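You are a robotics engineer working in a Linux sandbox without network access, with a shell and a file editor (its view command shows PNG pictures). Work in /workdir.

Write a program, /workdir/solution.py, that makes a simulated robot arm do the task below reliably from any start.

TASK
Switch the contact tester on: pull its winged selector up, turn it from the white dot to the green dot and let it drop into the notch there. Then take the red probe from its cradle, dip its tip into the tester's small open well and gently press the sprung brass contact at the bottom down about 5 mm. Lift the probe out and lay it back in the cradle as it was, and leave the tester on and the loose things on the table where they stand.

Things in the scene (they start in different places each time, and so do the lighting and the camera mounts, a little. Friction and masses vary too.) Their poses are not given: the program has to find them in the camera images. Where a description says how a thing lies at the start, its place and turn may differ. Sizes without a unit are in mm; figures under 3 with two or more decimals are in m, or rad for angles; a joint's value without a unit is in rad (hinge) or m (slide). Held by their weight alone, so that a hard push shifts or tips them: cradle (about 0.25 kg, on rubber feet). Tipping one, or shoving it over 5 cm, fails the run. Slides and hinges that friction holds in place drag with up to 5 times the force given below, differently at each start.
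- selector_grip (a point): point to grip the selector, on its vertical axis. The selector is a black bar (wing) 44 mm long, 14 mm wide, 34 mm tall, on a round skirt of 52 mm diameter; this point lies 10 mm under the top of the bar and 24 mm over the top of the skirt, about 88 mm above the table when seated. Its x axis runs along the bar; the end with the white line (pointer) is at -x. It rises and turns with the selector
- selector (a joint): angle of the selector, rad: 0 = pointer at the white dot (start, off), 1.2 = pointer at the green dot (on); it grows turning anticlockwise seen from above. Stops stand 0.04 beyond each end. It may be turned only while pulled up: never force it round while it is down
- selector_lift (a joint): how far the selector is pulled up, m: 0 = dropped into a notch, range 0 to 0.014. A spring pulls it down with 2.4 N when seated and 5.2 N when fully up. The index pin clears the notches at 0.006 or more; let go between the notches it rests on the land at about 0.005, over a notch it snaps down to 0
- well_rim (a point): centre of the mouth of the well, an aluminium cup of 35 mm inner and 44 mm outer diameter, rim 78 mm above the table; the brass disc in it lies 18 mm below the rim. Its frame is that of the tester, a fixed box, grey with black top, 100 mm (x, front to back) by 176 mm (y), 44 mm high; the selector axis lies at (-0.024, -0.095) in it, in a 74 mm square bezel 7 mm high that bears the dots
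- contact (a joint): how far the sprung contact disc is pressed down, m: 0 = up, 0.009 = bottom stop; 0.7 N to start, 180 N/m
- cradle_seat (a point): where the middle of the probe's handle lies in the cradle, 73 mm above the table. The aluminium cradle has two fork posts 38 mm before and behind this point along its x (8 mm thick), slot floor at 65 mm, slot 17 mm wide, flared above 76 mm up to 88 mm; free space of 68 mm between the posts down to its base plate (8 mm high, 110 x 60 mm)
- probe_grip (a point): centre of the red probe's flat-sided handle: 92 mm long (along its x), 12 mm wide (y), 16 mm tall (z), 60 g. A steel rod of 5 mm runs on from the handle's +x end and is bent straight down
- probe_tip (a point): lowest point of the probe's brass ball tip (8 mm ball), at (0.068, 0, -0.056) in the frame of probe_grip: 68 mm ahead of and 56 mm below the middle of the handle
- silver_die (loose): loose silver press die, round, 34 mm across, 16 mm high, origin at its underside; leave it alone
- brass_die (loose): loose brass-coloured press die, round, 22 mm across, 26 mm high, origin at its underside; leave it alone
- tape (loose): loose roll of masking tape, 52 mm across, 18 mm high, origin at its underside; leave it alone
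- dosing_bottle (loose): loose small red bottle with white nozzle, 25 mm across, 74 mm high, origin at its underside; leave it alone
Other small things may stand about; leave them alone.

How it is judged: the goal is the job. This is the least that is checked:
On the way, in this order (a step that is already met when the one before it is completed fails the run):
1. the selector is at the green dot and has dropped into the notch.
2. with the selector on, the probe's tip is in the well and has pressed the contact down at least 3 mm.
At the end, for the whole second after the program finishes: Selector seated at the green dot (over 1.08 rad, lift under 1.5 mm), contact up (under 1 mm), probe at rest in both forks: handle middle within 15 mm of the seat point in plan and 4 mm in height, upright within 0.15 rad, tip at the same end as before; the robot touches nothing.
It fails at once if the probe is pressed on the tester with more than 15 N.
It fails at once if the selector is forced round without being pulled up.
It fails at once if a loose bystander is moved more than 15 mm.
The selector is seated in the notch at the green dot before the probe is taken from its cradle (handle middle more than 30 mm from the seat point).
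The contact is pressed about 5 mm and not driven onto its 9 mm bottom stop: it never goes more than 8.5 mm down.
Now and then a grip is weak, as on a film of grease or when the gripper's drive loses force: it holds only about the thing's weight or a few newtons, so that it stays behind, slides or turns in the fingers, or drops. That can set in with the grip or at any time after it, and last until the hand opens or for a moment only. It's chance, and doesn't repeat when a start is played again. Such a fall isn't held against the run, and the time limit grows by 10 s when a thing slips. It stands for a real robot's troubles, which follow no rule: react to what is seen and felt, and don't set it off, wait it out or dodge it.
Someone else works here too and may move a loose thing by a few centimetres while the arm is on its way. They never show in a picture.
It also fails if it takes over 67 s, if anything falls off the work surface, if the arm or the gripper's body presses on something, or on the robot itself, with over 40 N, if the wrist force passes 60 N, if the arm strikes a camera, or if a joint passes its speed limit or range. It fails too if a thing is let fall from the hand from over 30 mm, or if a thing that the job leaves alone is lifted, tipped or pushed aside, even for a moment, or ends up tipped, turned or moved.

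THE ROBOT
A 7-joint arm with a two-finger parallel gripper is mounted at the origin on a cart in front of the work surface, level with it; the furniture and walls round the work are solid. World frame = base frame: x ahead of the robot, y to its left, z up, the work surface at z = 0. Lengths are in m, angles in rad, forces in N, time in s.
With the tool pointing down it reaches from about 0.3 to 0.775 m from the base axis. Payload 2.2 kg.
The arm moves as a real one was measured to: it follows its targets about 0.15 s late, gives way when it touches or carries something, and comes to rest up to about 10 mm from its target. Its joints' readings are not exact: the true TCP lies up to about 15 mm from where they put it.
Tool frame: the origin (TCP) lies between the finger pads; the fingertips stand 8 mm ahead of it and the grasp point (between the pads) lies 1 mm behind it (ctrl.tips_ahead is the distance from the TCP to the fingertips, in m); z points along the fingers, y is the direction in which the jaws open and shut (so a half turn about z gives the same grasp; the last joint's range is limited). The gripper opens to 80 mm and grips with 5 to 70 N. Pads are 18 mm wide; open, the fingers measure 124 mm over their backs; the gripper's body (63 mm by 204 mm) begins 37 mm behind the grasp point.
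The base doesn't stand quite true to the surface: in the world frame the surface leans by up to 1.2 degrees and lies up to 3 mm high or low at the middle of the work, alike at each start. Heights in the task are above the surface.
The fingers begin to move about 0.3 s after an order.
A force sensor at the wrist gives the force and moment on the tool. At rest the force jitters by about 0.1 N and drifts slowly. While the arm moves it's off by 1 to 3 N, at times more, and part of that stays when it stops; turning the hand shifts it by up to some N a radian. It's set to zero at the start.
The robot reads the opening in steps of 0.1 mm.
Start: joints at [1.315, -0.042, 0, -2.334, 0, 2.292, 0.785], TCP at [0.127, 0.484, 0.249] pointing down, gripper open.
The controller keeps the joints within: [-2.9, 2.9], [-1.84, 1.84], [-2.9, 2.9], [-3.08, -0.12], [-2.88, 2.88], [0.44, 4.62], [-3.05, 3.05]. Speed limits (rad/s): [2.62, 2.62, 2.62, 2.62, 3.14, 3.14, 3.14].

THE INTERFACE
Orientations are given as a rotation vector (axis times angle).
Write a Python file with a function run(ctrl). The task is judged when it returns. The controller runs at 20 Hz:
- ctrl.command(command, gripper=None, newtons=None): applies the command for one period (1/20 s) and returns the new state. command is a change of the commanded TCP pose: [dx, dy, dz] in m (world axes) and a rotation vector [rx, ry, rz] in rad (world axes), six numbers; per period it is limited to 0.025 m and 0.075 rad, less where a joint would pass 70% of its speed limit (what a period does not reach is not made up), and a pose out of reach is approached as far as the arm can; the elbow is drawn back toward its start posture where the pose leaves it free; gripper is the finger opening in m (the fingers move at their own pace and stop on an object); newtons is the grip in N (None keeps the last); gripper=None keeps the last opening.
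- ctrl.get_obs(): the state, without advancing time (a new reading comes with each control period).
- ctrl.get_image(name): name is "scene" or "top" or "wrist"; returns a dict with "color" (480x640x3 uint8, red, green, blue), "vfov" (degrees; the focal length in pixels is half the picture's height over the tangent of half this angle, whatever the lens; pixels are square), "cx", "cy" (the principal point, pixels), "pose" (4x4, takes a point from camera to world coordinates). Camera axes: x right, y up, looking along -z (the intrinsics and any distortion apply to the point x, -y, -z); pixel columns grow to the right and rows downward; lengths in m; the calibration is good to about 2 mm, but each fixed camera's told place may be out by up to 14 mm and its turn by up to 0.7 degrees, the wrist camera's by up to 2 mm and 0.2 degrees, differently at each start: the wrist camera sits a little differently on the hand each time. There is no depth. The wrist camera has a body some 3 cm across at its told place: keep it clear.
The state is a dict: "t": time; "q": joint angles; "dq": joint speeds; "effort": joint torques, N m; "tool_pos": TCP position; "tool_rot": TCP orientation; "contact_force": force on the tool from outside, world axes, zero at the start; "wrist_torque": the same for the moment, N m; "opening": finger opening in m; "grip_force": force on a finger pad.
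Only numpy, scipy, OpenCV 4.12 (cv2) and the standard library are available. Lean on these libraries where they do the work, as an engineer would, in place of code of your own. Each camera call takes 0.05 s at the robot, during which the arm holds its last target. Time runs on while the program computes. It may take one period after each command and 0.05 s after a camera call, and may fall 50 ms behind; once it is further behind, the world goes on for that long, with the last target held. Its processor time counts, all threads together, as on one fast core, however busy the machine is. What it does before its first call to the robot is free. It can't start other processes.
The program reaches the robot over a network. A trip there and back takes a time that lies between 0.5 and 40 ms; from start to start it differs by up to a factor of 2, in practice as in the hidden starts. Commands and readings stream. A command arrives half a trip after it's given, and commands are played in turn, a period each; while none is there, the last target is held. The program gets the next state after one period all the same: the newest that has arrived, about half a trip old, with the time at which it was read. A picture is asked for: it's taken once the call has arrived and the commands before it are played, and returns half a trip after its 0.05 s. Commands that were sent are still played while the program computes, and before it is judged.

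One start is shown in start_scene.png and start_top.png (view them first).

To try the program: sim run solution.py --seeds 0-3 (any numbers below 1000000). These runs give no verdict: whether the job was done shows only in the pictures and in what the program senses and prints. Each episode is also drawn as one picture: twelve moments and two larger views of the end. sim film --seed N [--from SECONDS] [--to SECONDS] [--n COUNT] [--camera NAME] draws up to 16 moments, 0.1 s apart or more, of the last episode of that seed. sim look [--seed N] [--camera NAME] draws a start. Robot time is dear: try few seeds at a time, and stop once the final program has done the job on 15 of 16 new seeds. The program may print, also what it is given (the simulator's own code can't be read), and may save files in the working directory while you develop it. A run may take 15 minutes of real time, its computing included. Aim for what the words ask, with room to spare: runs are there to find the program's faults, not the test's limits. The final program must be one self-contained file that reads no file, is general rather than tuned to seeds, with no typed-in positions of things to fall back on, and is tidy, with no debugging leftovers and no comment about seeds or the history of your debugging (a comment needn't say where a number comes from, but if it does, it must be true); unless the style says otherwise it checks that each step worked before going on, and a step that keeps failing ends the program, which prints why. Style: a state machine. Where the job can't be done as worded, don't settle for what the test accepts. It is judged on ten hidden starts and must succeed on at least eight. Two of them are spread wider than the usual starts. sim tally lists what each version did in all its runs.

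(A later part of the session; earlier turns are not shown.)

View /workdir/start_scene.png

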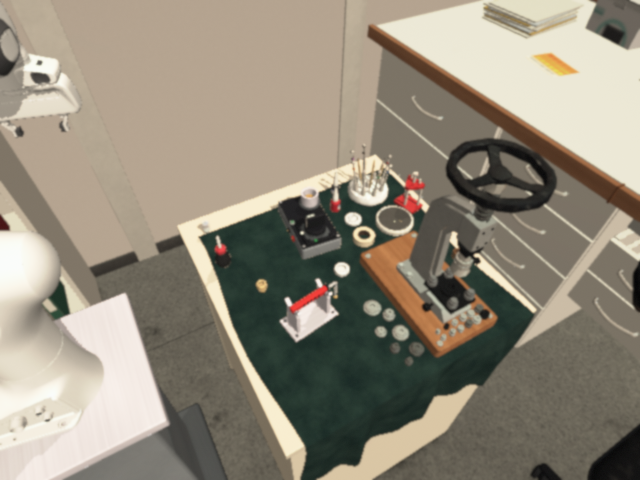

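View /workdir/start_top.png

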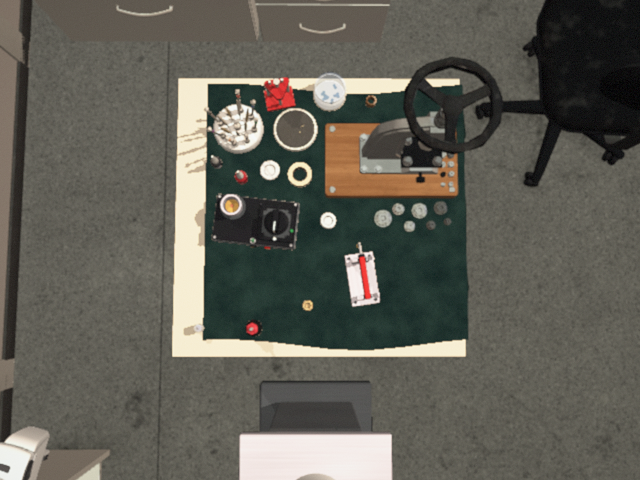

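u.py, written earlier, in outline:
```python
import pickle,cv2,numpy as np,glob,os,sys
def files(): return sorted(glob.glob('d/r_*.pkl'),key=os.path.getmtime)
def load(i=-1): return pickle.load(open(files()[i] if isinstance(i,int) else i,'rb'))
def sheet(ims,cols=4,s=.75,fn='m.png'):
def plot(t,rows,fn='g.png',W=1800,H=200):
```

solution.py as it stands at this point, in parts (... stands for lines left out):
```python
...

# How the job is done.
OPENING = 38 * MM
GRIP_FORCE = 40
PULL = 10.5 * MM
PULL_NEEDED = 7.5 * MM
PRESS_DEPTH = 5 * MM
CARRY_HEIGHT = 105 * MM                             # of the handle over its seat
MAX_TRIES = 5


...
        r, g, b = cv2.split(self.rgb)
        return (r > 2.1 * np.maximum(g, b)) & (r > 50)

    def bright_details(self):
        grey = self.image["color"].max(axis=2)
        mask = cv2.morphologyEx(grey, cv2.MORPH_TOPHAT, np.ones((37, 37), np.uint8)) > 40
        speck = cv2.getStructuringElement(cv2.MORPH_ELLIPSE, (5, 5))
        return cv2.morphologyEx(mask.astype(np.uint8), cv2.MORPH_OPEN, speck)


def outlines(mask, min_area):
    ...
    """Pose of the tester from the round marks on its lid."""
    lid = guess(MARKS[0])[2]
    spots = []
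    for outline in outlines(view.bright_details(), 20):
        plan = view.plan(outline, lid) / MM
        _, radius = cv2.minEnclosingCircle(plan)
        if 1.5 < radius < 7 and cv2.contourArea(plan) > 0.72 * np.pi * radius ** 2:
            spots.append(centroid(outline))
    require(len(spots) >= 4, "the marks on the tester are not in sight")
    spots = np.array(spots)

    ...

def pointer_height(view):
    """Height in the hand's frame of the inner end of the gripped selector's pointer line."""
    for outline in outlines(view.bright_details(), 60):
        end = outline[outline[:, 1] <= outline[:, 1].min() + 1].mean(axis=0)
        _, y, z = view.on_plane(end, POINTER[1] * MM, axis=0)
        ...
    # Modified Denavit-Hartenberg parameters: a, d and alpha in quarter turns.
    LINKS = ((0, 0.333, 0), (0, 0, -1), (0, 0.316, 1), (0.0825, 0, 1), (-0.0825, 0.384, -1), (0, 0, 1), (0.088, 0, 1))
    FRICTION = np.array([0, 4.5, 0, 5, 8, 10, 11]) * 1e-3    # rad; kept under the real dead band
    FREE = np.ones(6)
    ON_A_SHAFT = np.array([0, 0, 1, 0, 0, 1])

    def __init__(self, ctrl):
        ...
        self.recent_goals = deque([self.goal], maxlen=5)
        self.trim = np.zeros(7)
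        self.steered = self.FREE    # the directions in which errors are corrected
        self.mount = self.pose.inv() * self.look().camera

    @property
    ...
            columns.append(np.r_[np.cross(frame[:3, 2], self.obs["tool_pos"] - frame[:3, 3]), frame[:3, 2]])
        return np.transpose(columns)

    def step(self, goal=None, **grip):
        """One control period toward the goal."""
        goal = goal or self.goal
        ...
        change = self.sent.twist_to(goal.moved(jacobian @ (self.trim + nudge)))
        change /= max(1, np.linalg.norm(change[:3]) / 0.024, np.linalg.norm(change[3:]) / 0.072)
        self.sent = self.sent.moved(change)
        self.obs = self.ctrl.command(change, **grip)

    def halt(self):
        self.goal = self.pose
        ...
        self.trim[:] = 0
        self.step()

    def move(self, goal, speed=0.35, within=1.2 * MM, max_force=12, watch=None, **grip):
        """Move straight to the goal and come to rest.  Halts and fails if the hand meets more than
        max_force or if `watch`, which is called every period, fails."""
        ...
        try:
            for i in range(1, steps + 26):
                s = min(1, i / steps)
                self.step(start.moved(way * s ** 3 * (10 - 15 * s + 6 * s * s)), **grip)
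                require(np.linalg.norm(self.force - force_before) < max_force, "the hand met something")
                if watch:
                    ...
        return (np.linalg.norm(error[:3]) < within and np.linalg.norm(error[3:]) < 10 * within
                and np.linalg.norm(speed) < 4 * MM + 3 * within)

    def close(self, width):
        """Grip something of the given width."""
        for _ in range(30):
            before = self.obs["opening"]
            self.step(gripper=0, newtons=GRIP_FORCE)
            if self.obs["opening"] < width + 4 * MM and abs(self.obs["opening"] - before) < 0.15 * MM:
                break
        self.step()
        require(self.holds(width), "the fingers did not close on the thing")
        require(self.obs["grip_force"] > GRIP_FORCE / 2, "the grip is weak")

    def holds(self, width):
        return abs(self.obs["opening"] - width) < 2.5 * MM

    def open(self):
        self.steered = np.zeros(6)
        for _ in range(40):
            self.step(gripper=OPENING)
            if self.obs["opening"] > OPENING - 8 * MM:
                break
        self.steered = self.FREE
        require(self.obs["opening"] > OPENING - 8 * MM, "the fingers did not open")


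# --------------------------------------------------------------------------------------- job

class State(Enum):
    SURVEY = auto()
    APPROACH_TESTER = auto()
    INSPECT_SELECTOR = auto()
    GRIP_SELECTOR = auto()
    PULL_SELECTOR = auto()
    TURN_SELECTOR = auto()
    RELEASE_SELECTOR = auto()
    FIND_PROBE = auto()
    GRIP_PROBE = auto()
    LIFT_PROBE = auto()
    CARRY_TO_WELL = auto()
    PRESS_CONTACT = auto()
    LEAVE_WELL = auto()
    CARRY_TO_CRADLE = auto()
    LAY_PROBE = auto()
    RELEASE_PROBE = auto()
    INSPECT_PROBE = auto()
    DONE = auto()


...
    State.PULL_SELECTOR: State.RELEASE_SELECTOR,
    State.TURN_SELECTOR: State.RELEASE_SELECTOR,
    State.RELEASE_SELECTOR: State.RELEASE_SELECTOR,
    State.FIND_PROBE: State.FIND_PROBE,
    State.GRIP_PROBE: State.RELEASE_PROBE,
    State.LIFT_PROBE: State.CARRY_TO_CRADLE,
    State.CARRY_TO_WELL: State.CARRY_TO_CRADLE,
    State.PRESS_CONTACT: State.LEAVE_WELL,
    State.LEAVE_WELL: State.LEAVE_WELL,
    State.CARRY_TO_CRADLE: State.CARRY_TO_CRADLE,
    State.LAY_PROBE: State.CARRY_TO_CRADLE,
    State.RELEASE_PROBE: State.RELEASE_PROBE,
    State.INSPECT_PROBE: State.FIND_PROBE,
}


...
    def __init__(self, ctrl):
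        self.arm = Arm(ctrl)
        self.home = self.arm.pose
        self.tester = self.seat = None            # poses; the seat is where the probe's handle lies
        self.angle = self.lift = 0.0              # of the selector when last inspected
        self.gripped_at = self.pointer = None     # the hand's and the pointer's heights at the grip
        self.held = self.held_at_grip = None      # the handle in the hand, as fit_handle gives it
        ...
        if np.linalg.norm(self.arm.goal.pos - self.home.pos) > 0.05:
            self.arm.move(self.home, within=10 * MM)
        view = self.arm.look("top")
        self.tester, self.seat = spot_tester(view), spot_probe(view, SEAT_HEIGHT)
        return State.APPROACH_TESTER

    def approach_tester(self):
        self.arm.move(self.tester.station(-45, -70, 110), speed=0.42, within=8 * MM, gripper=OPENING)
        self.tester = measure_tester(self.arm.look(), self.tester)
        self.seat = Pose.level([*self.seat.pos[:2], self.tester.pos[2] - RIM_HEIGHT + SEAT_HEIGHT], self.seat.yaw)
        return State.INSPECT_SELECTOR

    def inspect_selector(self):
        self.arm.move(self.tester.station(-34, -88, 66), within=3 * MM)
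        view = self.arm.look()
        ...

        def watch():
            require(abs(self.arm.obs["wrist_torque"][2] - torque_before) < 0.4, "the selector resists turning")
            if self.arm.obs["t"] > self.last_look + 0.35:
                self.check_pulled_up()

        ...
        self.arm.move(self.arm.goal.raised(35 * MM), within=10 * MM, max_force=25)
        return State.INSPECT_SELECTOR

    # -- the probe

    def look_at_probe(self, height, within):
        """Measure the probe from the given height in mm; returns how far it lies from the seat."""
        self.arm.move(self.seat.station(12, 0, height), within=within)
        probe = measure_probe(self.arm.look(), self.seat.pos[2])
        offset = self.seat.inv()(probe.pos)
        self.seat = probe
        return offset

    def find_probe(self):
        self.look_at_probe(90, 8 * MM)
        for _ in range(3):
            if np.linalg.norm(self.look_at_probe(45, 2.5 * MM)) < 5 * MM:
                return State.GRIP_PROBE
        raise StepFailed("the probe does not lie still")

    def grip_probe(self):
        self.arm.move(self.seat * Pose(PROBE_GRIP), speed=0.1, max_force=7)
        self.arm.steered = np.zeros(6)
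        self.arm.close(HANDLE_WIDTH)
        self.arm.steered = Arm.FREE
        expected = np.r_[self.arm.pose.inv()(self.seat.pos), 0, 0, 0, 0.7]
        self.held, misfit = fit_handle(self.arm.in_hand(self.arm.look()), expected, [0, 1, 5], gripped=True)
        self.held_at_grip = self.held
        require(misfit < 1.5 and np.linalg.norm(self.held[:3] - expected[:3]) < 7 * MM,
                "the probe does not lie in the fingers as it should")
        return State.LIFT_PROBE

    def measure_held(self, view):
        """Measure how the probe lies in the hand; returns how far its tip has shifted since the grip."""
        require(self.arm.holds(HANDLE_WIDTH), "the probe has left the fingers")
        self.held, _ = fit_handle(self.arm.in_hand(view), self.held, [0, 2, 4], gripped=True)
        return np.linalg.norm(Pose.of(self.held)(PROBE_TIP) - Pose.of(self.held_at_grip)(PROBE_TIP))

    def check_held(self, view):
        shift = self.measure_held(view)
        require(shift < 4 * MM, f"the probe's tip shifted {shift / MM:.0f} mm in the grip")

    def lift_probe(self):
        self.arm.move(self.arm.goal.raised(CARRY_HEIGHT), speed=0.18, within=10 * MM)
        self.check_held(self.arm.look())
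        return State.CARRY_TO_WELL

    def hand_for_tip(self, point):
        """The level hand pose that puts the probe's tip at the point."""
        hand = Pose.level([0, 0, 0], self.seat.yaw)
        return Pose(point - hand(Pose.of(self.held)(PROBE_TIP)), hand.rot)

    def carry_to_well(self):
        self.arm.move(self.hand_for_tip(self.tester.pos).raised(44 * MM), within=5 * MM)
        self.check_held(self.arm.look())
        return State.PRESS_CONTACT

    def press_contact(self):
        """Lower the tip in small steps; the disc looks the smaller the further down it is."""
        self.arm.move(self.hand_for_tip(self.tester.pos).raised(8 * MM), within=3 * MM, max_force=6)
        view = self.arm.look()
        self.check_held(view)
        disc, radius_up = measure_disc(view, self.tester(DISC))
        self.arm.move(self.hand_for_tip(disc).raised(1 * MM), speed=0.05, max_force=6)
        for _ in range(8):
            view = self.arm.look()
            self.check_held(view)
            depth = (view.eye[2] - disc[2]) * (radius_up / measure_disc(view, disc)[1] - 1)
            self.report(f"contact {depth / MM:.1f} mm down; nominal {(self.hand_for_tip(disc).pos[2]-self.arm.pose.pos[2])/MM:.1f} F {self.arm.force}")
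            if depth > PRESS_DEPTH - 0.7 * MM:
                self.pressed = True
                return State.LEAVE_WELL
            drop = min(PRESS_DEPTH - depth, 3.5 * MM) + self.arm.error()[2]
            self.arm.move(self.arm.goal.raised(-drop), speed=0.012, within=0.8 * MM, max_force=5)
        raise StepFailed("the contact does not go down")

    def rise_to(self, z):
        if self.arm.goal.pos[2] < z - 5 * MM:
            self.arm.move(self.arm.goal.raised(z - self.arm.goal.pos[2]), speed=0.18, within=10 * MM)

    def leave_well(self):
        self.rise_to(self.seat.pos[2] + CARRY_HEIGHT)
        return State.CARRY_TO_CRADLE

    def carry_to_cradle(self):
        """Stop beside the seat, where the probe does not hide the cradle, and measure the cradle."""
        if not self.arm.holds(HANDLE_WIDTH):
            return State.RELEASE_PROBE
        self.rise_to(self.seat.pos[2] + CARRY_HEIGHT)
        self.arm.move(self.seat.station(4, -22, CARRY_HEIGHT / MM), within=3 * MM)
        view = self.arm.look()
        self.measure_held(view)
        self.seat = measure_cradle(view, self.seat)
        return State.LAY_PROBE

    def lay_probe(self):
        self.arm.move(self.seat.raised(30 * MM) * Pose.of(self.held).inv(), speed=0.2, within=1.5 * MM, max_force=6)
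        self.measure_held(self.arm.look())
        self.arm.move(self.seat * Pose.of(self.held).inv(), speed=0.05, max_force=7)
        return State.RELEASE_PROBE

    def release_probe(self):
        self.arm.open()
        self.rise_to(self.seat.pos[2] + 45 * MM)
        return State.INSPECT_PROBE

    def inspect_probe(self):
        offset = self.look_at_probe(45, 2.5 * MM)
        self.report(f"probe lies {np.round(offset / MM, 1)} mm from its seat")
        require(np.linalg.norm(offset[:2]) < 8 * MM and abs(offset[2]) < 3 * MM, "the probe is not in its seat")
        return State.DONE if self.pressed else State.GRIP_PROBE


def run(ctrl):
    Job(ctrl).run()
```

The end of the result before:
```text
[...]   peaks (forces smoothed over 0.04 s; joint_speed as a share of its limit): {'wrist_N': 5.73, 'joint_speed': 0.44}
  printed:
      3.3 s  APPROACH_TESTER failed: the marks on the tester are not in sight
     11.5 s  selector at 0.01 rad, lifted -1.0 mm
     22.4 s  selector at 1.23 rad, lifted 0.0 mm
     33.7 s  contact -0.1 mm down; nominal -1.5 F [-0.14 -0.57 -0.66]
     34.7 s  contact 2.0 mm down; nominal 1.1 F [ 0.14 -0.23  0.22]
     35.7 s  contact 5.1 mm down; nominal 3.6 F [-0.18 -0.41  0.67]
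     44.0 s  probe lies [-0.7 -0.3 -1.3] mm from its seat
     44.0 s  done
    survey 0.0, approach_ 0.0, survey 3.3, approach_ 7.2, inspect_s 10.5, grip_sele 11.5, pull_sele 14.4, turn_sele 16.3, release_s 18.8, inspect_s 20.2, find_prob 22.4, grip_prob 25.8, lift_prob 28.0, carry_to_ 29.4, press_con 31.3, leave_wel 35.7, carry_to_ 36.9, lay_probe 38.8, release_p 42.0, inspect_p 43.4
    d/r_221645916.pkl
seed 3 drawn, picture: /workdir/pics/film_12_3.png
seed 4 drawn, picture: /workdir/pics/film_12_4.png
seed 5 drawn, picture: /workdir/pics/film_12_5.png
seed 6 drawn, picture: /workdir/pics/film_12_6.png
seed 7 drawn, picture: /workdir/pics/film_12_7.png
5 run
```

```bash
cd /workdir; python3 -c "
from u import *
from solution import *
L,I=load('d/r_221645916.pkl');J=[i for i in I if i['state'][:4]=='appr'];S=[J[0],cv2.cvtColor(View(J[0]).bright_details()*255,cv2.COLOR_GRAY2BGR),J[1]]
L,I=load('d/r_221612027.pkl');J=[i for i in I if i['state'][:4] in('pres','carr','lay_','lift')];S+=J[2:8]
for i in J:print(i['state'],i['held']*1e3,i['obs']['grip_force'],i['obs']['opening'])
sheet(S,3,1);trace(L,17,40)"
```

View /workdir/m.png

View /workdir/g.png

View /workdir/pics/film_12_6.png

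```text
lift_probe [ -9.74  -1.42   1.87   0.     0.    -0.96 700.  ] 18.26098144054413 0.011845
carry_to_well [ -9.82  -1.42   1.96   0.     4.12  -0.96 700.  ] 18.26102077960968 0.011845
press_contact [ -9.64  -1.42   2.     0.    -0.91  -0.96 700.  ] 18.261034190654755 0.011845
press_contact [ -9.7   -1.42   2.07   0.     2.37  -0.96 700.  ] 18.26114058494568 0.011845
press_contact [ -9.77  -1.42   1.96   0.    -4.66  -0.96 700.  ] 18.26071411371231 0.011845
press_contact [ -9.61  -1.42   1.51   0.   -37.8   -0.96 700.  ] 18.260985910892487 0.011845
carry_to_cradle [ -9.35  -1.42   0.72   0.   -90.74  -0.96 700.  ] 18.261138796806335 0.011845
lay_probe [ -9.45  -1.42   0.47   0.   -92.57  -0.96 700.  ] 18.261132538318634 0.011845
lift_probe [ -9.38  -1.45   2.11   0.     0.     1.37 700.  ] 39.99364793300629 0.011741999999999999
carry_to_well [ -9.43  -1.45   2.07   0.     0.82   1.37 700.  ] 39.99361574649811 0.011741999999999999
press_contact [ -9.24  -1.45   2.07   0.    -5.28   1.37 700.  ] 39.99372124671936 0.011741999999999999
press_contact [ -9.39  -1.45   2.27   0.     3.28   1.37 700.  ] 39.99358534812927 0.011741999999999999
press_contact [ -9.33  -1.45   2.23   0.     0.45   1.37 700.  ] 39.99347805976868 0.011741999999999999
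press_contact [ -9.23  -1.45   2.21   0.    -2.78   1.37 700.  ] 39.99327600002289 0.011741999999999999
carry_to_cradle [ -9.24  -1.45   2.22   0.    -2.4    1.37 700.  ] 39.99347984790802 0.011741999999999999
lay_probe [ -9.43  -1.45   2.02   0.    -0.24   1.37 700.  ] 39.99357461929321 0.011741999999999999
```

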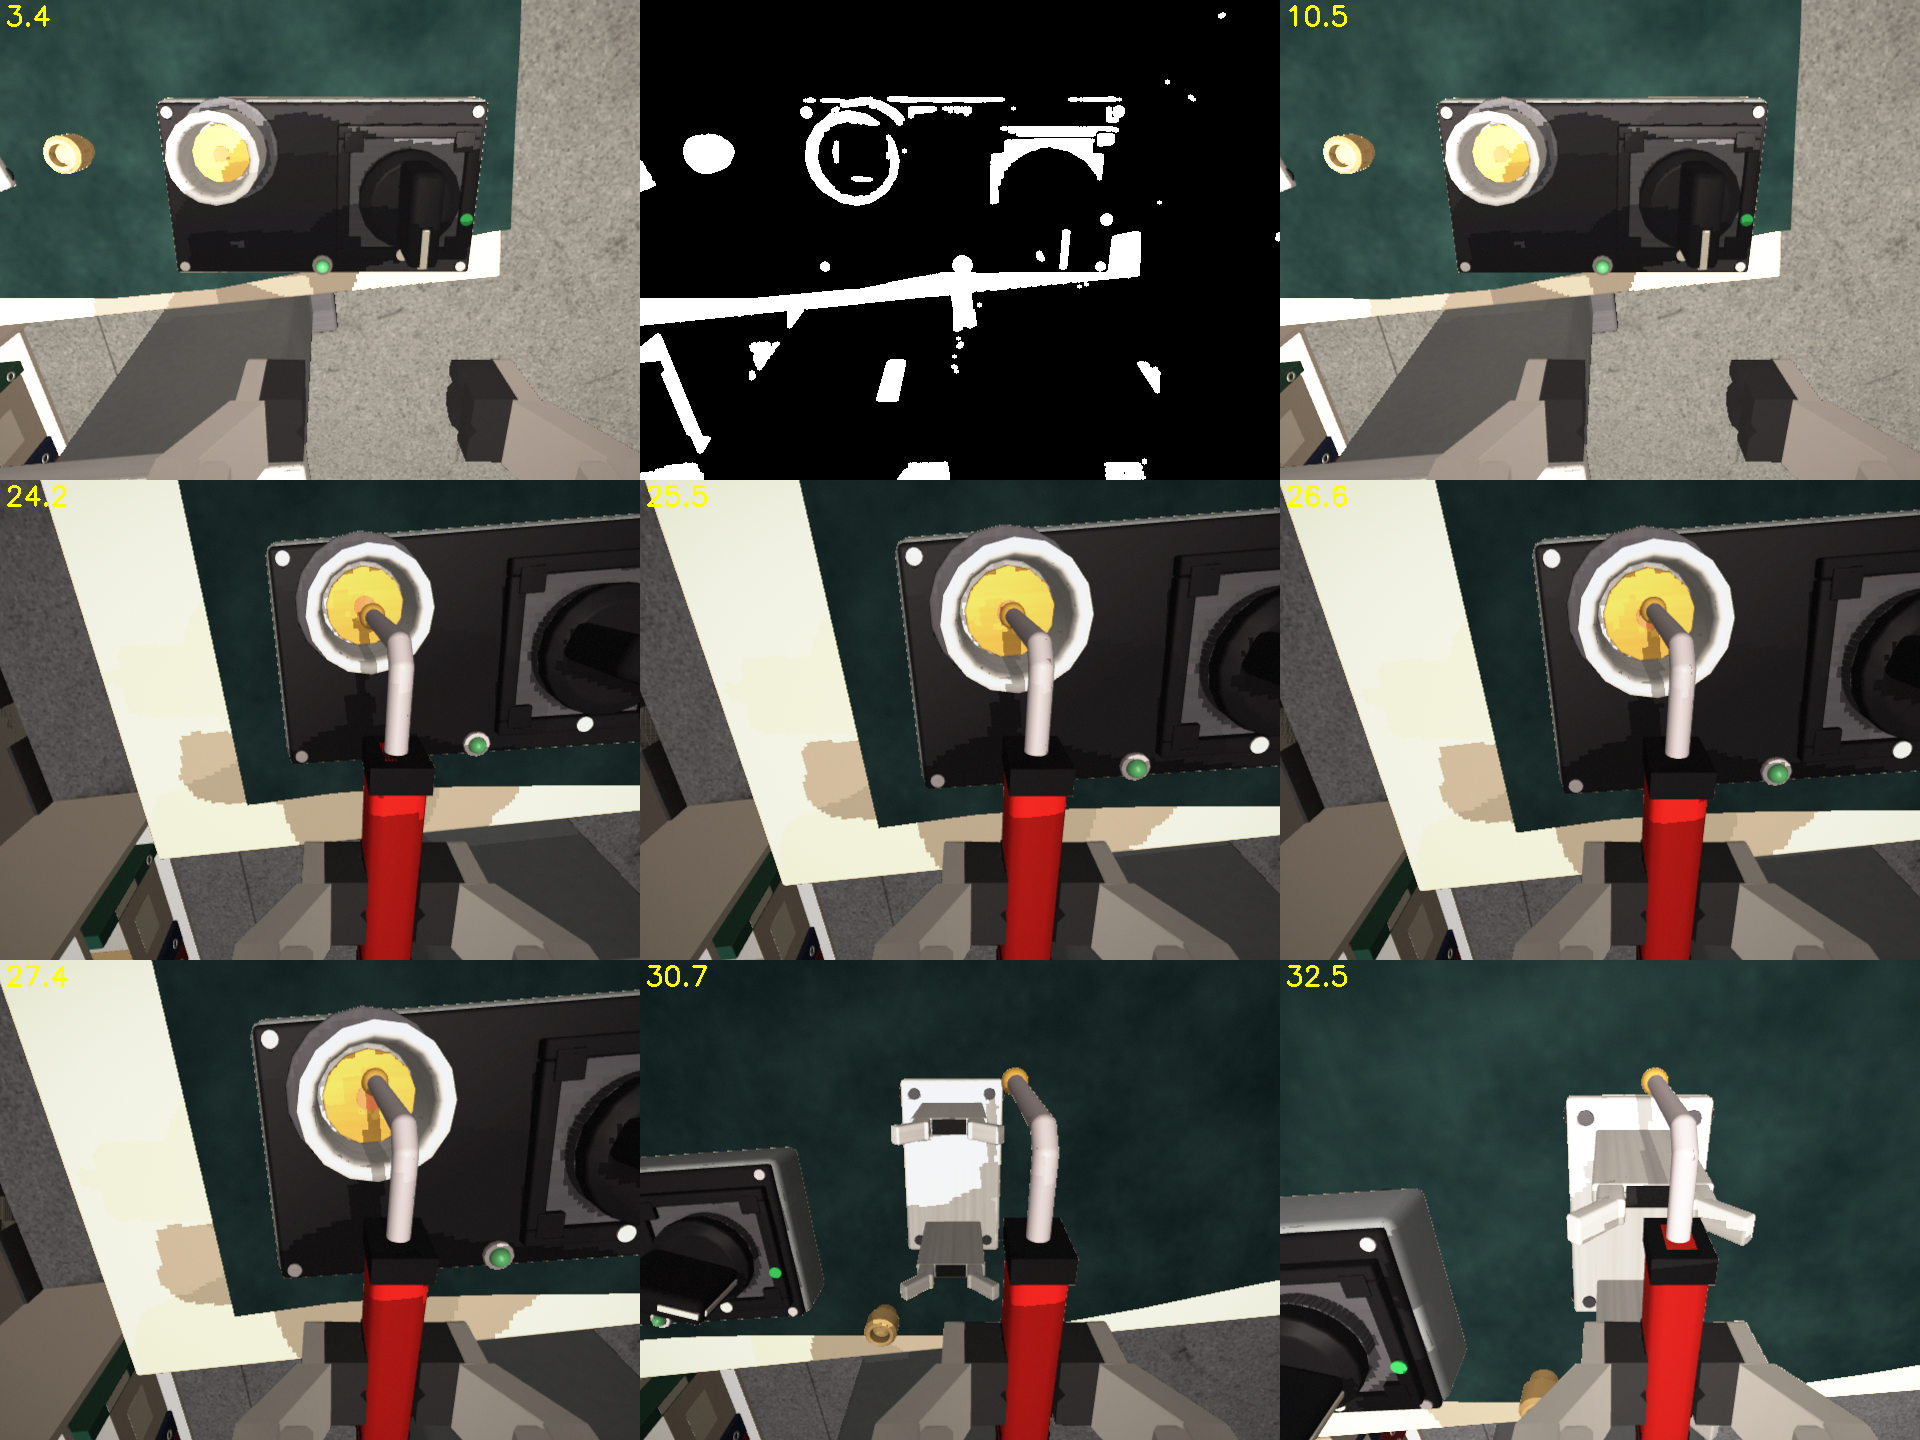

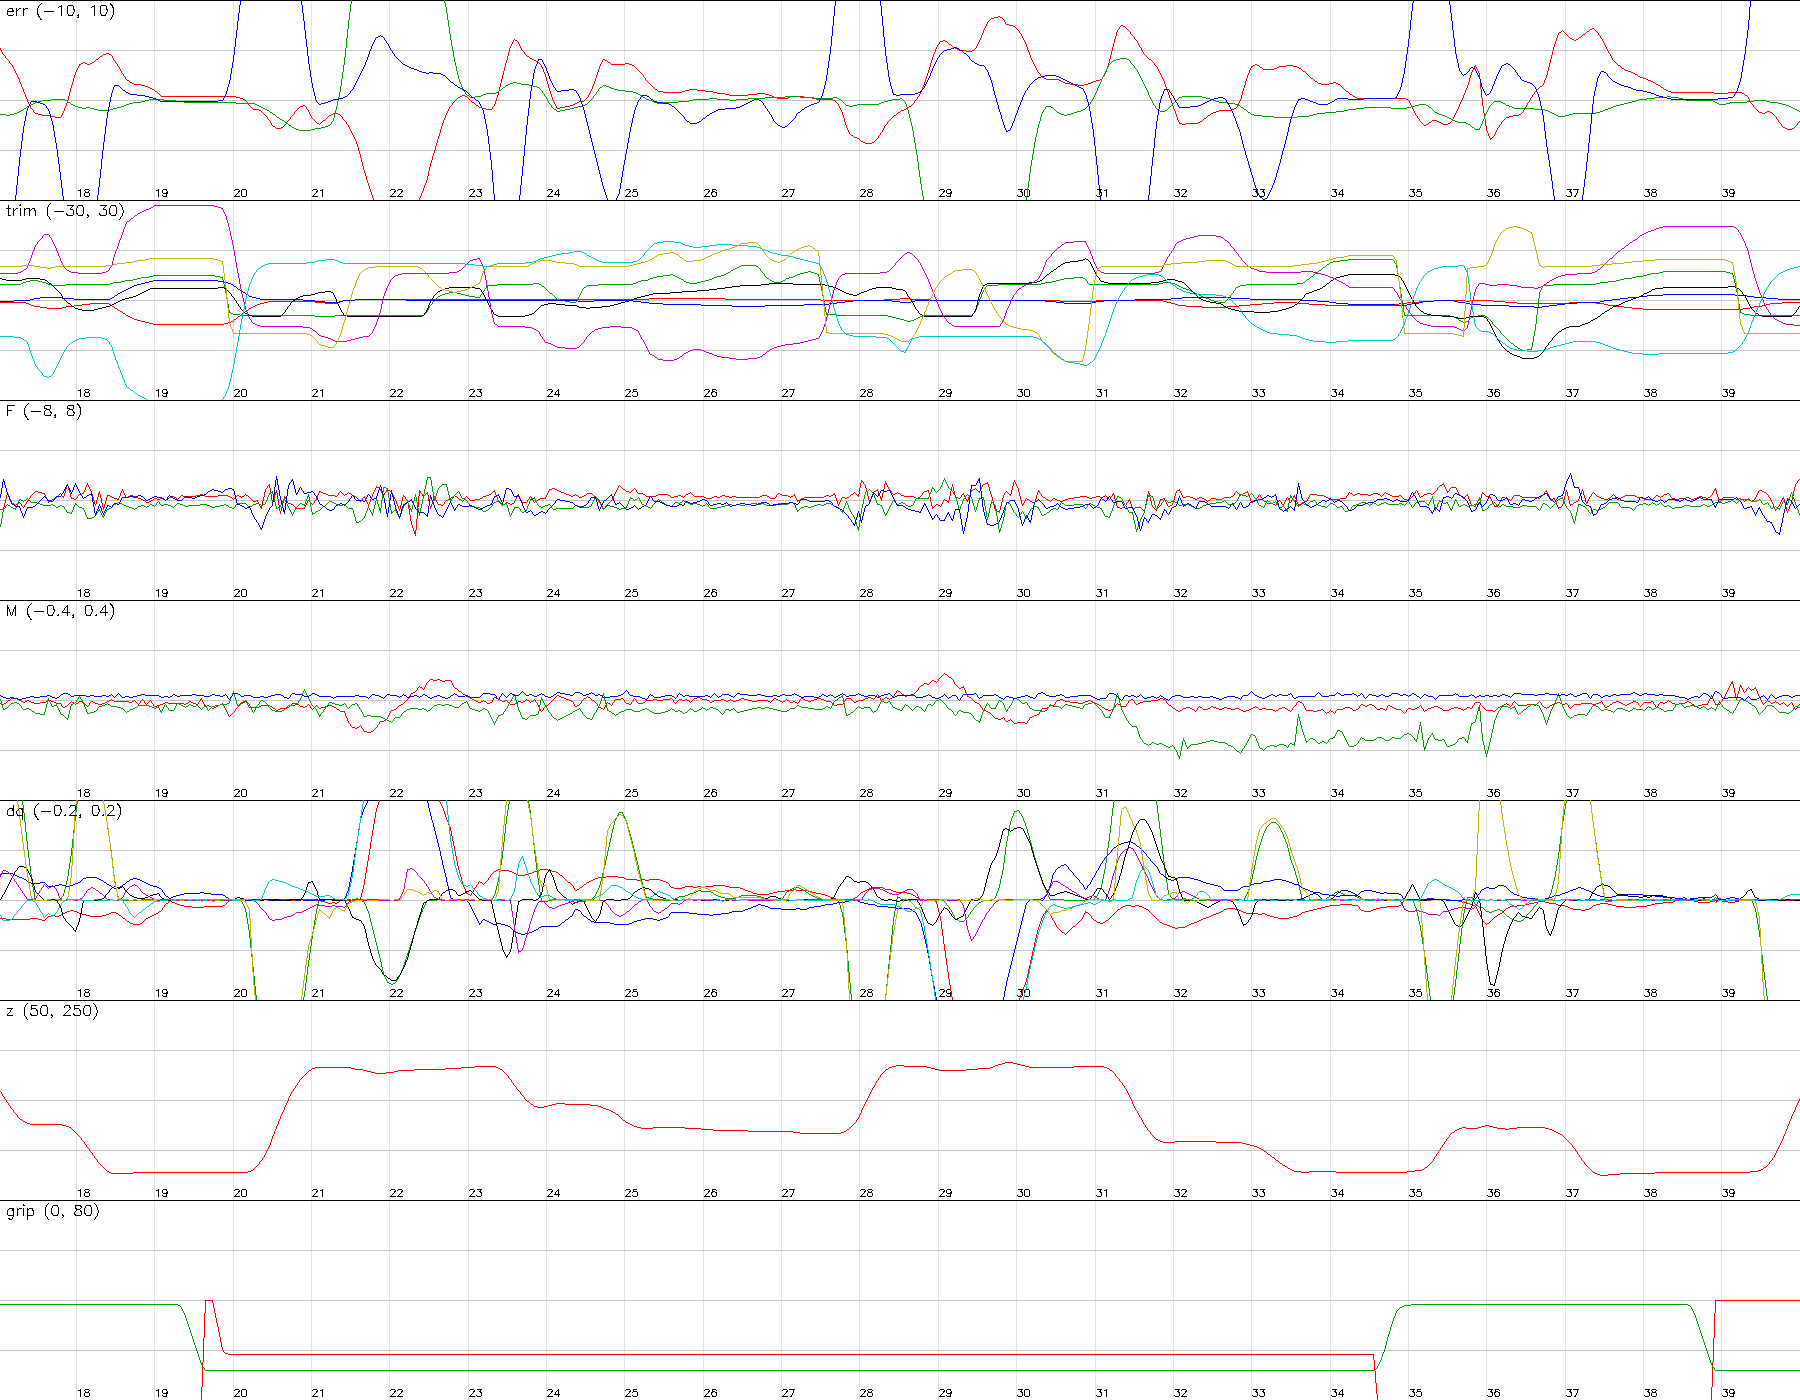

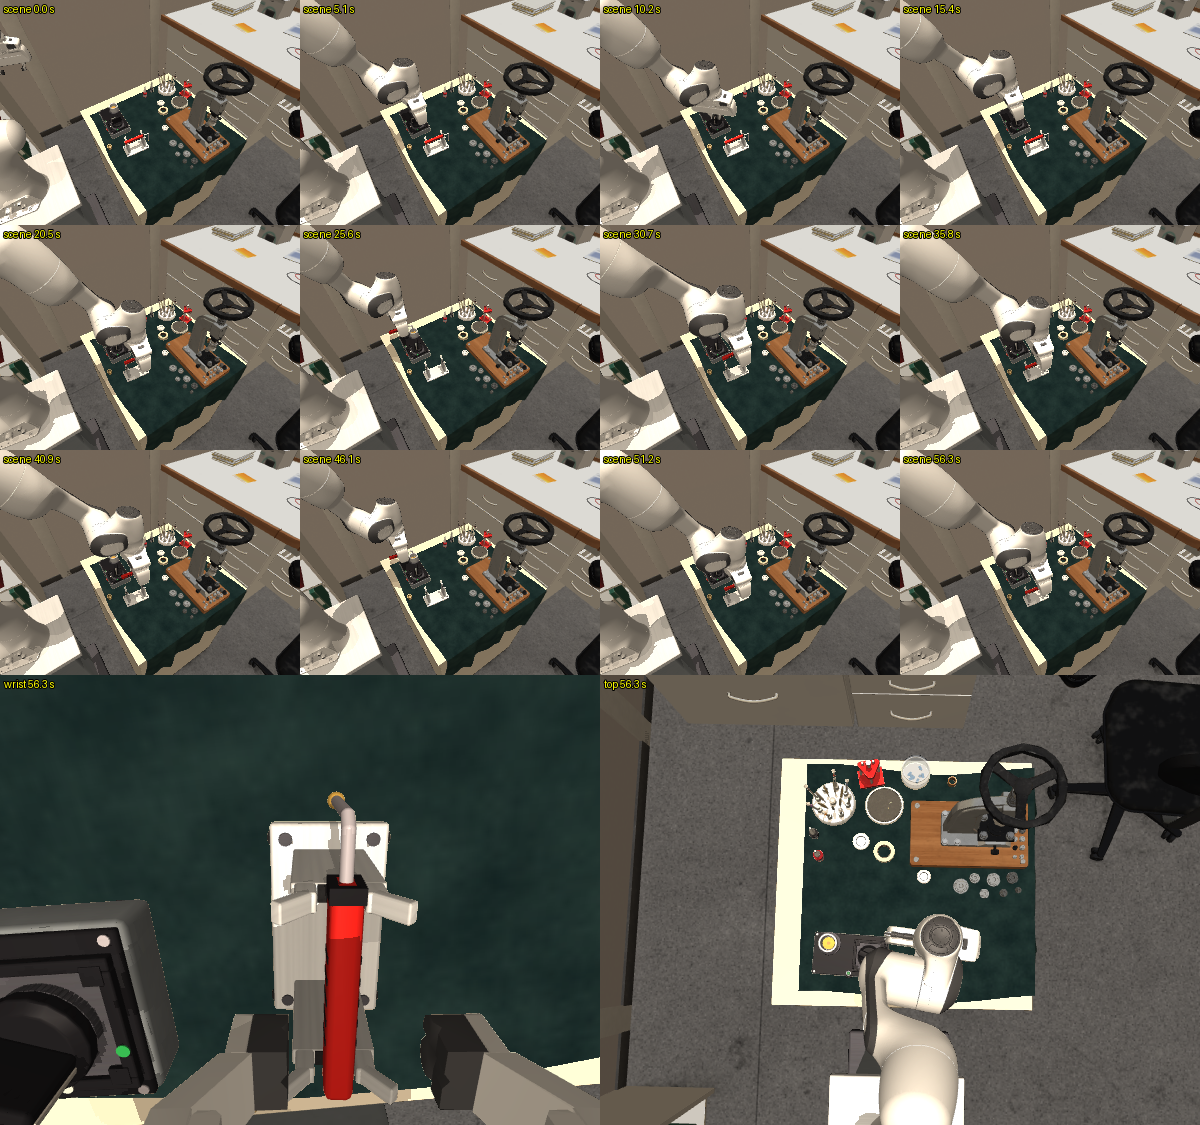

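```bash
cd /workdir; python3 - <<'E'
s=open('solution.py').read()
def rep(a,b,n=1):
    global s
    assert s.count(a)>=1,a
    s=s.replace(a,b)
rep('''    def bright_details(self):
        grey = self.image["color"].max(axis=2)
        mask = cv2.morphologyEx(grey, cv2.MORPH_TOPHAT, np.ones((37, 37), np.uint8)) > 40
        speck = cv2.getStructuringElement(cv2.MORPH_ELLIPSE, (5, 5))
        return cv2.morphologyEx(mask.astype(np.uint8), cv2.MORPH_OPEN, speck)
''','''    def bright_details(self, min_area):
        """Outlines of small things that are brighter than what is around them, at several contrasts."""
        contrast = cv2.morphologyEx(self.image["color"].max(axis=2), cv2.MORPH_TOPHAT, np.ones((37, 37), np.uint8))
        contrast = cv2.morphologyEx(contrast, cv2.MORPH_OPEN, cv2.getStructuringElement(cv2.MORPH_ELLIPSE, (5, 5)))
        return [outline for level in (45, 70, 28, 100, 140) for outline in outlines(contrast > level, min_area)]
''')
rep('outlines(view.bright_details(), 20)','view.bright_details(20)');rep('outlines(view.bright_details(), 60)','view.bright_details(60)')
rep('''        if 1.5 < radius < 7 and cv2.contourArea(plan) > 0.72 * np.pi * radius ** 2:
            spots.append(centroid(outline))
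''','''        if 1.5 < radius < 7 and cv2.contourArea(plan) > 0.75 * np.pi * radius ** 2:
            spot = centroid(outline)
            if all(np.linalg.norm(spot - other) > 5 for other in spots):
                spots.append(spot)
''')
rep('''GRIP_FORCE = 40
''','''GRIP_FORCE = 40
HARD_GRIP_FORCE = 70                                # once a grip has begun to give
''')
rep('''        self.mount = self.pose''','''        self.opening, self.newtons = OPENING, GRIP_FORCE
        self.gripping = False
        self.mount = self.pose''')
rep('def step(self, goal=None, **grip):','def step(self, goal=None):')
rep('''        self.obs = self.ctrl.command(change, **grip)
''','''        if self.gripping and not self.grip_is_firm():
            self.newtons = HARD_GRIP_FORCE
        self.obs = self.ctrl.command(change, gripper=self.opening, newtons=self.newtons)
''')
rep('watch=None, **grip):','watch=None):');rep('6 * s * s)), **grip)','6 * s * s)))')
a=s.index('    def close(self, width):');b=s.index('# --------------------------------------------------------------------------------------- job')
s=s[:a]+'''    def close(self, width):
        """Grip something of the given width."""
        self.opening = 0
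        for _ in range(30):
            before = self.obs["opening"]
            self.step()
            if self.obs["opening"] < width + 4 * MM and abs(self.obs["opening"] - before) < 0.15 * MM:
                break
        self.step()
        self.gripping = True
        require(self.holds(width), "the fingers did not close on the thing")

    def holds(self, width):
        return abs(self.obs["opening"] - width) < 2.5 * MM

    def grip_is_firm(self):
        return self.obs["grip_force"] > 0.8 * GRIP_FORCE

    def open(self):
        self.opening, self.newtons, self.gripping = OPENING, GRIP_FORCE, False
        self.steered = self.NONE
        for _ in range(40):
            self.step()
            if self.obs["opening"] > OPENING - 8 * MM:
                break
        self.steered = self.FREE
        require(self.obs["opening"] > OPENING - 8 * MM, "the fingers did not open")


'''+s[b:]
rep('''    FREE = np.ones(6)
''','''    FREE, NONE = np.ones(6), np.zeros(6)
''')
rep(', gripper=OPENING)',')')
a=s.index('    # -- the probe');b=s.index('def run(ctrl):\n    Job')
s=s[:a]+'''    # -- the probe

    def look_at_probe(self, height, within):
        """Measure the probe from the given height in mm; returns how far it is from where it was expected."""
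        expected = self.probe
        self.arm.move(expected.station(12, 0, height), within=within)
        self.probe = measure_probe(self.arm.look(), expected.pos[2])
        return np.linalg.norm(self.probe.pos - expected.pos)

    def find_probe(self):
        self.look_at_probe(90, 8 * MM)
        return State.INSPECT_PROBE

    def inspect_probe(self):
        require(any(self.look_at_probe(45, 2.5 * MM) < 6 * MM for _ in range(3)), "the probe does not lie still")
        self.seat = self.seat or self.probe
        x, y, z = self.seat.inv()(self.probe.pos) / MM
        self.report(f"probe {x:.1f}, {y:.1f}, {z:.1f} mm from its seat")
        require(abs(z) < 20, "the probe is not on its cradle")
        if self.pressed and abs(x) < 7 and abs(y) < 5 and abs(z) < 3:
            return State.DONE
        return State.GRIP_PROBE

    def grip_probe(self):
        self.arm.move(self.probe * Pose(PROBE_GRIP), speed=0.1, max_force=7)
        self.arm.steered = Arm.NONE
        self.arm.close(HANDLE_WIDTH)
        self.arm.steered = Arm.FREE
        expected = np.r_[self.arm.pose.inv()(self.probe.pos), 0, 0, 0, 0.7]
        self.held, misfit = fit_handle(self.arm.in_hand(self.arm.look()), expected, [0, 1, 5], gripped=True)
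        self.held_at_grip = self.held
        require(misfit < 1.5 and np.linalg.norm(self.held[:3] - expected[:3]) < 7 * MM,
                "the probe does not lie in the fingers as it should")
        require(self.arm.grip_is_firm(), "the grip is weak")
        return State.LIFT_PROBE

    def measure_held(self, view):
        """Measure how the probe lies in the hand; returns how far its tip has shifted since the grip."""
        require(self.arm.holds(HANDLE_WIDTH), "the probe has left the fingers")
        self.held, _ = fit_handle(self.arm.in_hand(view), self.held, [0, 2, 4], gripped=True)
        return np.linalg.norm(Pose.of(self.held)(PROBE_TIP) - Pose.of(self.held_at_grip)(PROBE_TIP))

    def check_held(self, view):
        shift = self.measure_held(view)
        if shift > 3.5 * MM:
            self.arm.newtons = HARD_GRIP_FORCE
            raise StepFailed(f"the probe's tip shifted {shift / MM:.0f} mm in the grip")
        require(self.arm.grip_is_firm(), "the grip has gone weak")

    def hand_for_handle(self, pose):
        """The hand pose that puts the handle at the pose, as far as the hand may tilt for that."""
        held = self.held.copy()
        held[4] = np.clip(held[4], -MAX_TILT, MAX_TILT)
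        return pose * Pose.of(held).inv()

    def hand_for_tip(self, point):
        """The level hand pose that puts the probe's tip at the point."""
        hand = Pose.level([0, 0, 0], self.probe.yaw)
        return Pose(point - hand(Pose.of(self.held)(PROBE_TIP)), hand.rot)

    def rise_to(self, z):
        if self.arm.goal.pos[2] < z - 5 * MM:
            self.arm.move(self.arm.goal.raised(z - self.arm.goal.pos[2]), speed=0.18, within=10 * MM)

    def carry_height(self):
        """The hand's height at which the probe's tip clears everything on its way."""
        return self.seat.pos[2] - SEAT_HEIGHT + TIP_CLEAR - min(Pose.of(self.held)(PROBE_TIP)[2], PROBE_TIP[2])

    def lift_probe(self):
        self.arm.move(self.arm.goal.raised(12 * MM), within=6 * MM)
        self.check_held(self.arm.look())
        return State.CARRY_TO_CRADLE if self.pressed else State.CARRY_TO_WELL

    def put_back(self):
        if self.arm.holds(HANDLE_WIDTH):
            self.arm.move(self.hand_for_handle(self.probe), speed=0.05, within=2 * MM, max_force=5)
        return State.RELEASE_PROBE

    def carry_to_well(self):
        self.rise_to(self.carry_height())
        self.check_held(self.arm.look())
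        self.arm.move(self.hand_for_tip(self.tester.pos).raised(TIP_CLEAR - RIM_HEIGHT), within=5 * MM)
        self.check_held(self.arm.look())
        return State.PRESS_CONTACT

    def press_contact(self):
        """Lower the tip in small steps; the disc looks the smaller the further down it is."""
        self.arm.move(self.hand_for_tip(self.tester.pos).raised(8 * MM), within=3 * MM, max_force=6)
        view = self.arm.look()
        self.check_held(view)
        disc, radius_up = measure_disc(view, self.tester(DISC))
        touch = self.hand_for_tip(disc)
        self.arm.move(touch.raised(1 * MM), speed=0.05, max_force=6)
        for _ in range(6):
            view = self.arm.look()
            depth = (view.eye[2] - disc[2]) * (radius_up / measure_disc(view, disc)[1] - 1)
            self.report(f"contact {depth / MM:.1f} mm down")
            if depth > PRESS_DEPTH - 0.7 * MM:
                self.pressed = True
                return State.CARRY_TO_CRADLE
            self.check_held(view)
            below_touch = touch.pos[2] - self.arm.pose.pos[2]
            require(below_touch - depth < 5.5 * MM, "the contact does not give way")
            next_step = min(PRESS_DEPTH + 0.2 * MM - depth, 3.5 * MM)
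            self.arm.move(touch.raised(-below_touch - next_step), speed=0.012, within=0.8 * MM, max_force=5)
        raise StepFailed("the contact does not go far enough down")

    def carry_to_cradle(self):
        """Stop beside the seat, where the probe does not hide the cradle, and measure the cradle."""
        self.rise_to(self.carry_height())
        if not self.arm.holds(HANDLE_WIDTH):
            return State.RELEASE_PROBE
        self.seat = Pose.level([*self.probe.pos[:2], self.seat.pos[2]], self.probe.yaw)
        for _ in range(3):
            expected = self.seat
            self.arm.move(expected.station(4, -22, (self.carry_height() - expected.pos[2]) / MM), within=3 * MM)
            view = self.arm.look()
            self.measure_held(view)
            self.seat = self.probe = measure_cradle(view, expected)
            if np.linalg.norm(self.seat.pos - expected.pos) < 8 * MM:
                return State.LAY_PROBE
        raise StepFailed("the cradle does not stand still")

    def lay_probe(self):
        self.arm.move(self.hand_for_handle(self.seat.raised(30 * MM)), speed=0.2, within=1.5 * MM, max_force=6)
        self.measure_held(self.arm.look())
        self.arm.move(self.hand_for_handle(self.seat), speed=0.05, max_force=7)
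        return State.RELEASE_PROBE

    def release_probe(self):
        self.arm.open()
        self.rise_to(self.probe.pos[2] + 45 * MM)
        return State.INSPECT_PROBE


'''+s[b:]
rep('''CARRY_HEIGHT = 105 * MM                             # of the handle over its seat
''','''TIP_CLEAR = 120 * MM                                # height of the carried tip over the table
MAX_TILT = 0.5                                      # of the hand, to level a probe that has turned in it
''')
rep('''    FIND_PROBE = auto()
''','''    FIND_PROBE = auto()
    INSPECT_PROBE = auto()
''');rep('''    INSPECT_PROBE = auto()
    DONE''','    DONE');rep('    LEAVE_WELL = auto()\n','');rep('    LIFT_PROBE = auto()\n','    LIFT_PROBE = auto()\n    PUT_BACK = auto()\n')
rep('''    State.LIFT_PROBE: State.CARRY_TO_CRADLE,
''','''    State.LIFT_PROBE: State.PUT_BACK,
    State.PUT_BACK: State.RELEASE_PROBE,
''');rep('''State.LEAVE_WELL,
    State.LEAVE_WELL: State.LEAVE_WELL,''','State.CARRY_TO_CRADLE,')
rep('''    State.INSPECT_PROBE: State.FIND_PROBE,
''','');rep('''    State.FIND_PROBE: State.FIND_PROBE,
''','''    State.FIND_PROBE: State.FIND_PROBE,
    State.INSPECT_PROBE: State.FIND_PROBE,
''')
rep('''        self.tester = self.seat = None            # poses; the seat is where the probe's handle lies
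''','''        self.tester = self.probe = None           # their poses, the probe's when last at rest
        self.seat = None                          # the pose in which the cradle holds the probe
''')
rep('self.tester, self.seat = spot_tester','self.tester, self.probe = spot_tester')
rep("self.seat = Pose.level([*self.seat.pos[:2], self.tester.pos[2] - RIM_HEIGHT + SEAT_HEIGHT], self.seat.yaw)","self.probe = Pose.level([*self.probe.pos[:2], self.tester.pos[2] - RIM_HEIGHT + SEAT_HEIGHT], self.probe.yaw)")
rep('''            if self.arm.obs["t"] > self.last_look + 0.35:''','''            if self.arm.obs["t"] > self.last_look + 0.35 or not self.arm.grip_is_firm():''')
open('solution.py','w').write(s)
E
cat > t6.py <<'E'
from u import *
import solution
from solution import *
import time
ls=solution.least_squares;N=[]
def spy(*a,**k):
    r=ls(*a,**k);N.append(r);return r
solution.least_squares=spy
for f in files()[int(sys.argv[1]):]:
  L,I=load(f);o=[]
  for i in I:
    if i['state'] in('inspect_selector','approach_tester'):
      t0=time.time()
      try: T=measure_tester(View(i),Pose.of(i['tester']));o.append('n%d r%.1f z%.1f %s %.2fs'%(len(N[-1].fun)//2-1,abs(N[-1].fun[:-2]).max(),T.pos[2]*1e3,(N[-1].x[3:5]*1e3).round(),time.time()-t0))
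      except StepFailed as e:o.append(str(e))
  print(f[-8:-4],' | '.join(o[:4]))
E
python3 t6.py 3; cat solution.py rec.py > dev.py; sim run dev.py --seeds 8-15 | grep -v -e drawn -e survey
```

```text
5364 n6 r0.6 z84.2 [ -7. -11.] 0.04s | n6 r0.8 z84.0 [ -6. -12.] 0.03s | n5 r0.7 z83.9 [-11. -12.] 0.03s
7818 n6 r0.3 z82.7 [-12.  -2.] 0.05s | n6 r0.3 z82.4 [-15.  -3.] 0.04s | n6 r0.3 z82.3 [-17.  -1.] 0.04s
1189 n6 r0.5 z82.7 [-8. -6.] 0.04s | n6 r0.4 z82.9 [-11.  -6.] 0.05s | n5 r0.2 z82.7 [-16.  -4.] 0.04s
5748 n6 r0.2 z81.1 [-9. -4.] 0.05s | n6 r0.3 z81.0 [-15.  -4.] 0.05s | n6 r0.3 z80.8 [-18.  -2.] 0.05s
7351 n6 r0.3 z82.2 [ 2. -9.] 0.04s | n6 r0.4 z81.9 [-1. -8.] 0.04s | n5 r0.2 z81.8 [-7. -7.] 0.04s
2027 n6 r0.3 z85.0 [ -3. -10.] 0.06s | n6 r0.4 z85.0 [-1. -9.] 0.09s | n6 r0.3 z84.9 [-5. -8.] 0.09s
5916 n6 r1.4 z81.5 [-8. -3.] 0.07s | n6 r1.6 z81.6 [-11.  -1.] 0.07s | n6 r1.8 z81.6 [-14.  -1.] 0.08s | n6 r0.8 z81.6 [-15.  -4.] 0.09s
seed 8: ran (36.84 s, 0.46 s of it while the program computed)
  peaks (forces smoothed over 0.04 s; joint_speed as a share of its limit): {'wrist_N': 6.58, 'joint_speed': 0.35}
  printed:
      4.0 s  selector at 0.00 rad, lifted 0.0 mm
     14.3 s  selector at 1.21 rad, lifted 0.1 mm
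     17.1 s  probe 0.0, 0.0, 0.0 mm from its seat
     26.2 s  contact 2.5 mm down
     27.0 s  contact 4.7 mm down
     35.4 s  probe -0.3, -0.4, -0.2 mm from its seat
     35.4 s  done
    d/r_221866375.pkl
seed 9: ran (40.01 s, 0.3 s of it while the program computed)
  peaks (forces smoothed over 0.04 s; joint_speed as a share of its limit): {'wrist_N': 8.7, 'joint_speed': 0.35}
  printed:
      4.6 s  selector at -0.01 rad, lifted -0.3 mm
     15.0 s  selector at 1.22 rad, lifted 0.4 mm
     18.8 s  probe 0.0, 0.0, 0.0 mm from its seat
     28.3 s  contact 0.1 mm down
     29.3 s  contact 3.2 mm down
     30.1 s  contact 5.7 mm down
     38.6 s  probe -0.2, -0.7, 0.3 mm from its seat
     38.6 s  done
    d/r_221868849.pkl
seed 10: ran (48.73 s, 0.56 s of it while the program computed)
  peaks (forces smoothed over 0.04 s; joint_speed as a share of its limit): {'wrist_N': 6.13, 'joint_speed': 0.35}
  printed:
      3.9 s  selector at 0.01 rad, lifted -0.3 mm
     14.7 s  selector at 1.21 rad, lifted 0.4 mm
     17.6 s  probe 0.0, 0.0, 0.0 mm from its seat
     20.6 s  LIFT_PROBE failed: the probe's tip shifted 7 mm in the grip
     23.3 s  probe 1.0, 0.5, 0.2 mm from its seat
     25.8 s  LIFT_PROBE failed: the probe's tip shifted 7 mm in the grip
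     28.2 s  probe 2.9, 1.0, 0.5 mm from its seat
     37.4 s  contact 2.6 mm down
     38.3 s  contact 4.5 mm down
     47.2 s  probe -0.4, -0.4, -0.0 mm from its seat
     47.2 s  done
    d/r_221879057.pkl
seed 11: ran (40.89 s, 0.29 s of it while the program computed)
  peaks (forces smoothed over 0.04 s; joint_speed as a share of its limit): {'wrist_N': 7.98, 'joint_speed': 0.35}
  printed:
      3.8 s  selector at -0.01 rad, lifted 0.0 mm
     15.0 s  selector at 1.25 rad, lifted 1.3 mm
     18.5 s  probe 0.0, 0.0, 0.0 mm from its seat
     28.5 s  contact 1.8 mm down
     29.4 s  contact 5.6 mm down
     39.5 s  probe -0.0, -0.3, 0.3 mm from its seat
     39.5 s  done
    d/r_221867424.pkl
seed 12: ran (39.44 s, 0.47 s of it while the program computed)
  peaks (forces smoothed over 0.04 s; joint_speed as a share of its limit): {'wrist_N': 6.14, 'joint_speed': 0.39}
  printed:
      4.2 s  selector at 0.00 rad, lifted -0.7 mm
     15.4 s  selector at 1.22 rad, lifted 0.3 mm
     18.7 s  probe 0.0, 0.0, 0.0 mm from its seat
     27.2 s  contact 0.2 mm down
     28.6 s  contact 2.0 mm down
     29.6 s  contact 5.0 mm down
     38.0 s  probe 0.1, -0.8, -0.1 mm from its seat
     38.0 s  done
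    d/r_221919354.pkl
seed 13: ran (44.34 s, 0.58 s of it while the program computed)
  peaks (forces smoothed over 0.04 s; joint_speed as a share of its limit): {'wrist_N': 7.97, 'joint_speed': 0.35}
  printed:
      4.7 s  selector at -0.01 rad, lifted -0.3 mm
     15.3 s  selector at 1.22 rad, lifted 0.4 mm
     18.9 s  probe 0.0, 0.0, 0.0 mm from its seat
     27.6 s  contact -0.4 mm down
     28.7 s  contact 1.6 mm down
     29.6 s  contact 4.7 mm down
     35.2 s  LAY_PROBE failed: the hand met something
     42.9 s  probe 0.6, -0.5, 0.6 mm from its seat
     42.9 s  done
    d/r_221928350.pkl
seed 14: ran (14.39 s, 0.42 s of it while the program computed)
  peaks (forces smoothed over 0.04 s; joint_speed as a share of its limit): {'wrist_N': 1.03, 'joint_speed': 0.35}
  printed:
      4.2 s  INSPECT_SELECTOR failed: the selector's pointer is not in sight
      6.3 s  INSPECT_SELECTOR failed: the selector's pointer is not in sight
      8.5 s  INSPECT_SELECTOR failed: the selector's pointer is not in sight
     10.7 s  INSPECT_SELECTOR failed: the selector's pointer is not in sight
     12.9 s  INSPECT_SELECTOR failed: the selector's pointer is not in sight
    Giving up after 5 tries at APPROACH_TESTER: the selector's pointer is not in sight.
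    d/r_221892982.pkl
seed 15: ran (40.58 s, 0.33 s of it while the program computed)
  peaks (forces smoothed over 0.04 s; joint_speed as a share of its limit): {'wrist_N': 10.44, 'joint_speed': 0.38}
  printed:
      3.7 s  selector at -0.01 rad, lifted -0.3 mm
     14.9 s  selector at 1.22 rad, lifted 0.4 mm
     18.3 s  probe 0.0, 0.0, 0.0 mm from its seat
     28.4 s  contact 2.0 mm down
     29.3 s  contact 5.3 mm down
     39.2 s  probe -0.7, -0.6, -0.1 mm from its seat
     39.2 s  done
    d/r_221949421.pkl
8 run
```

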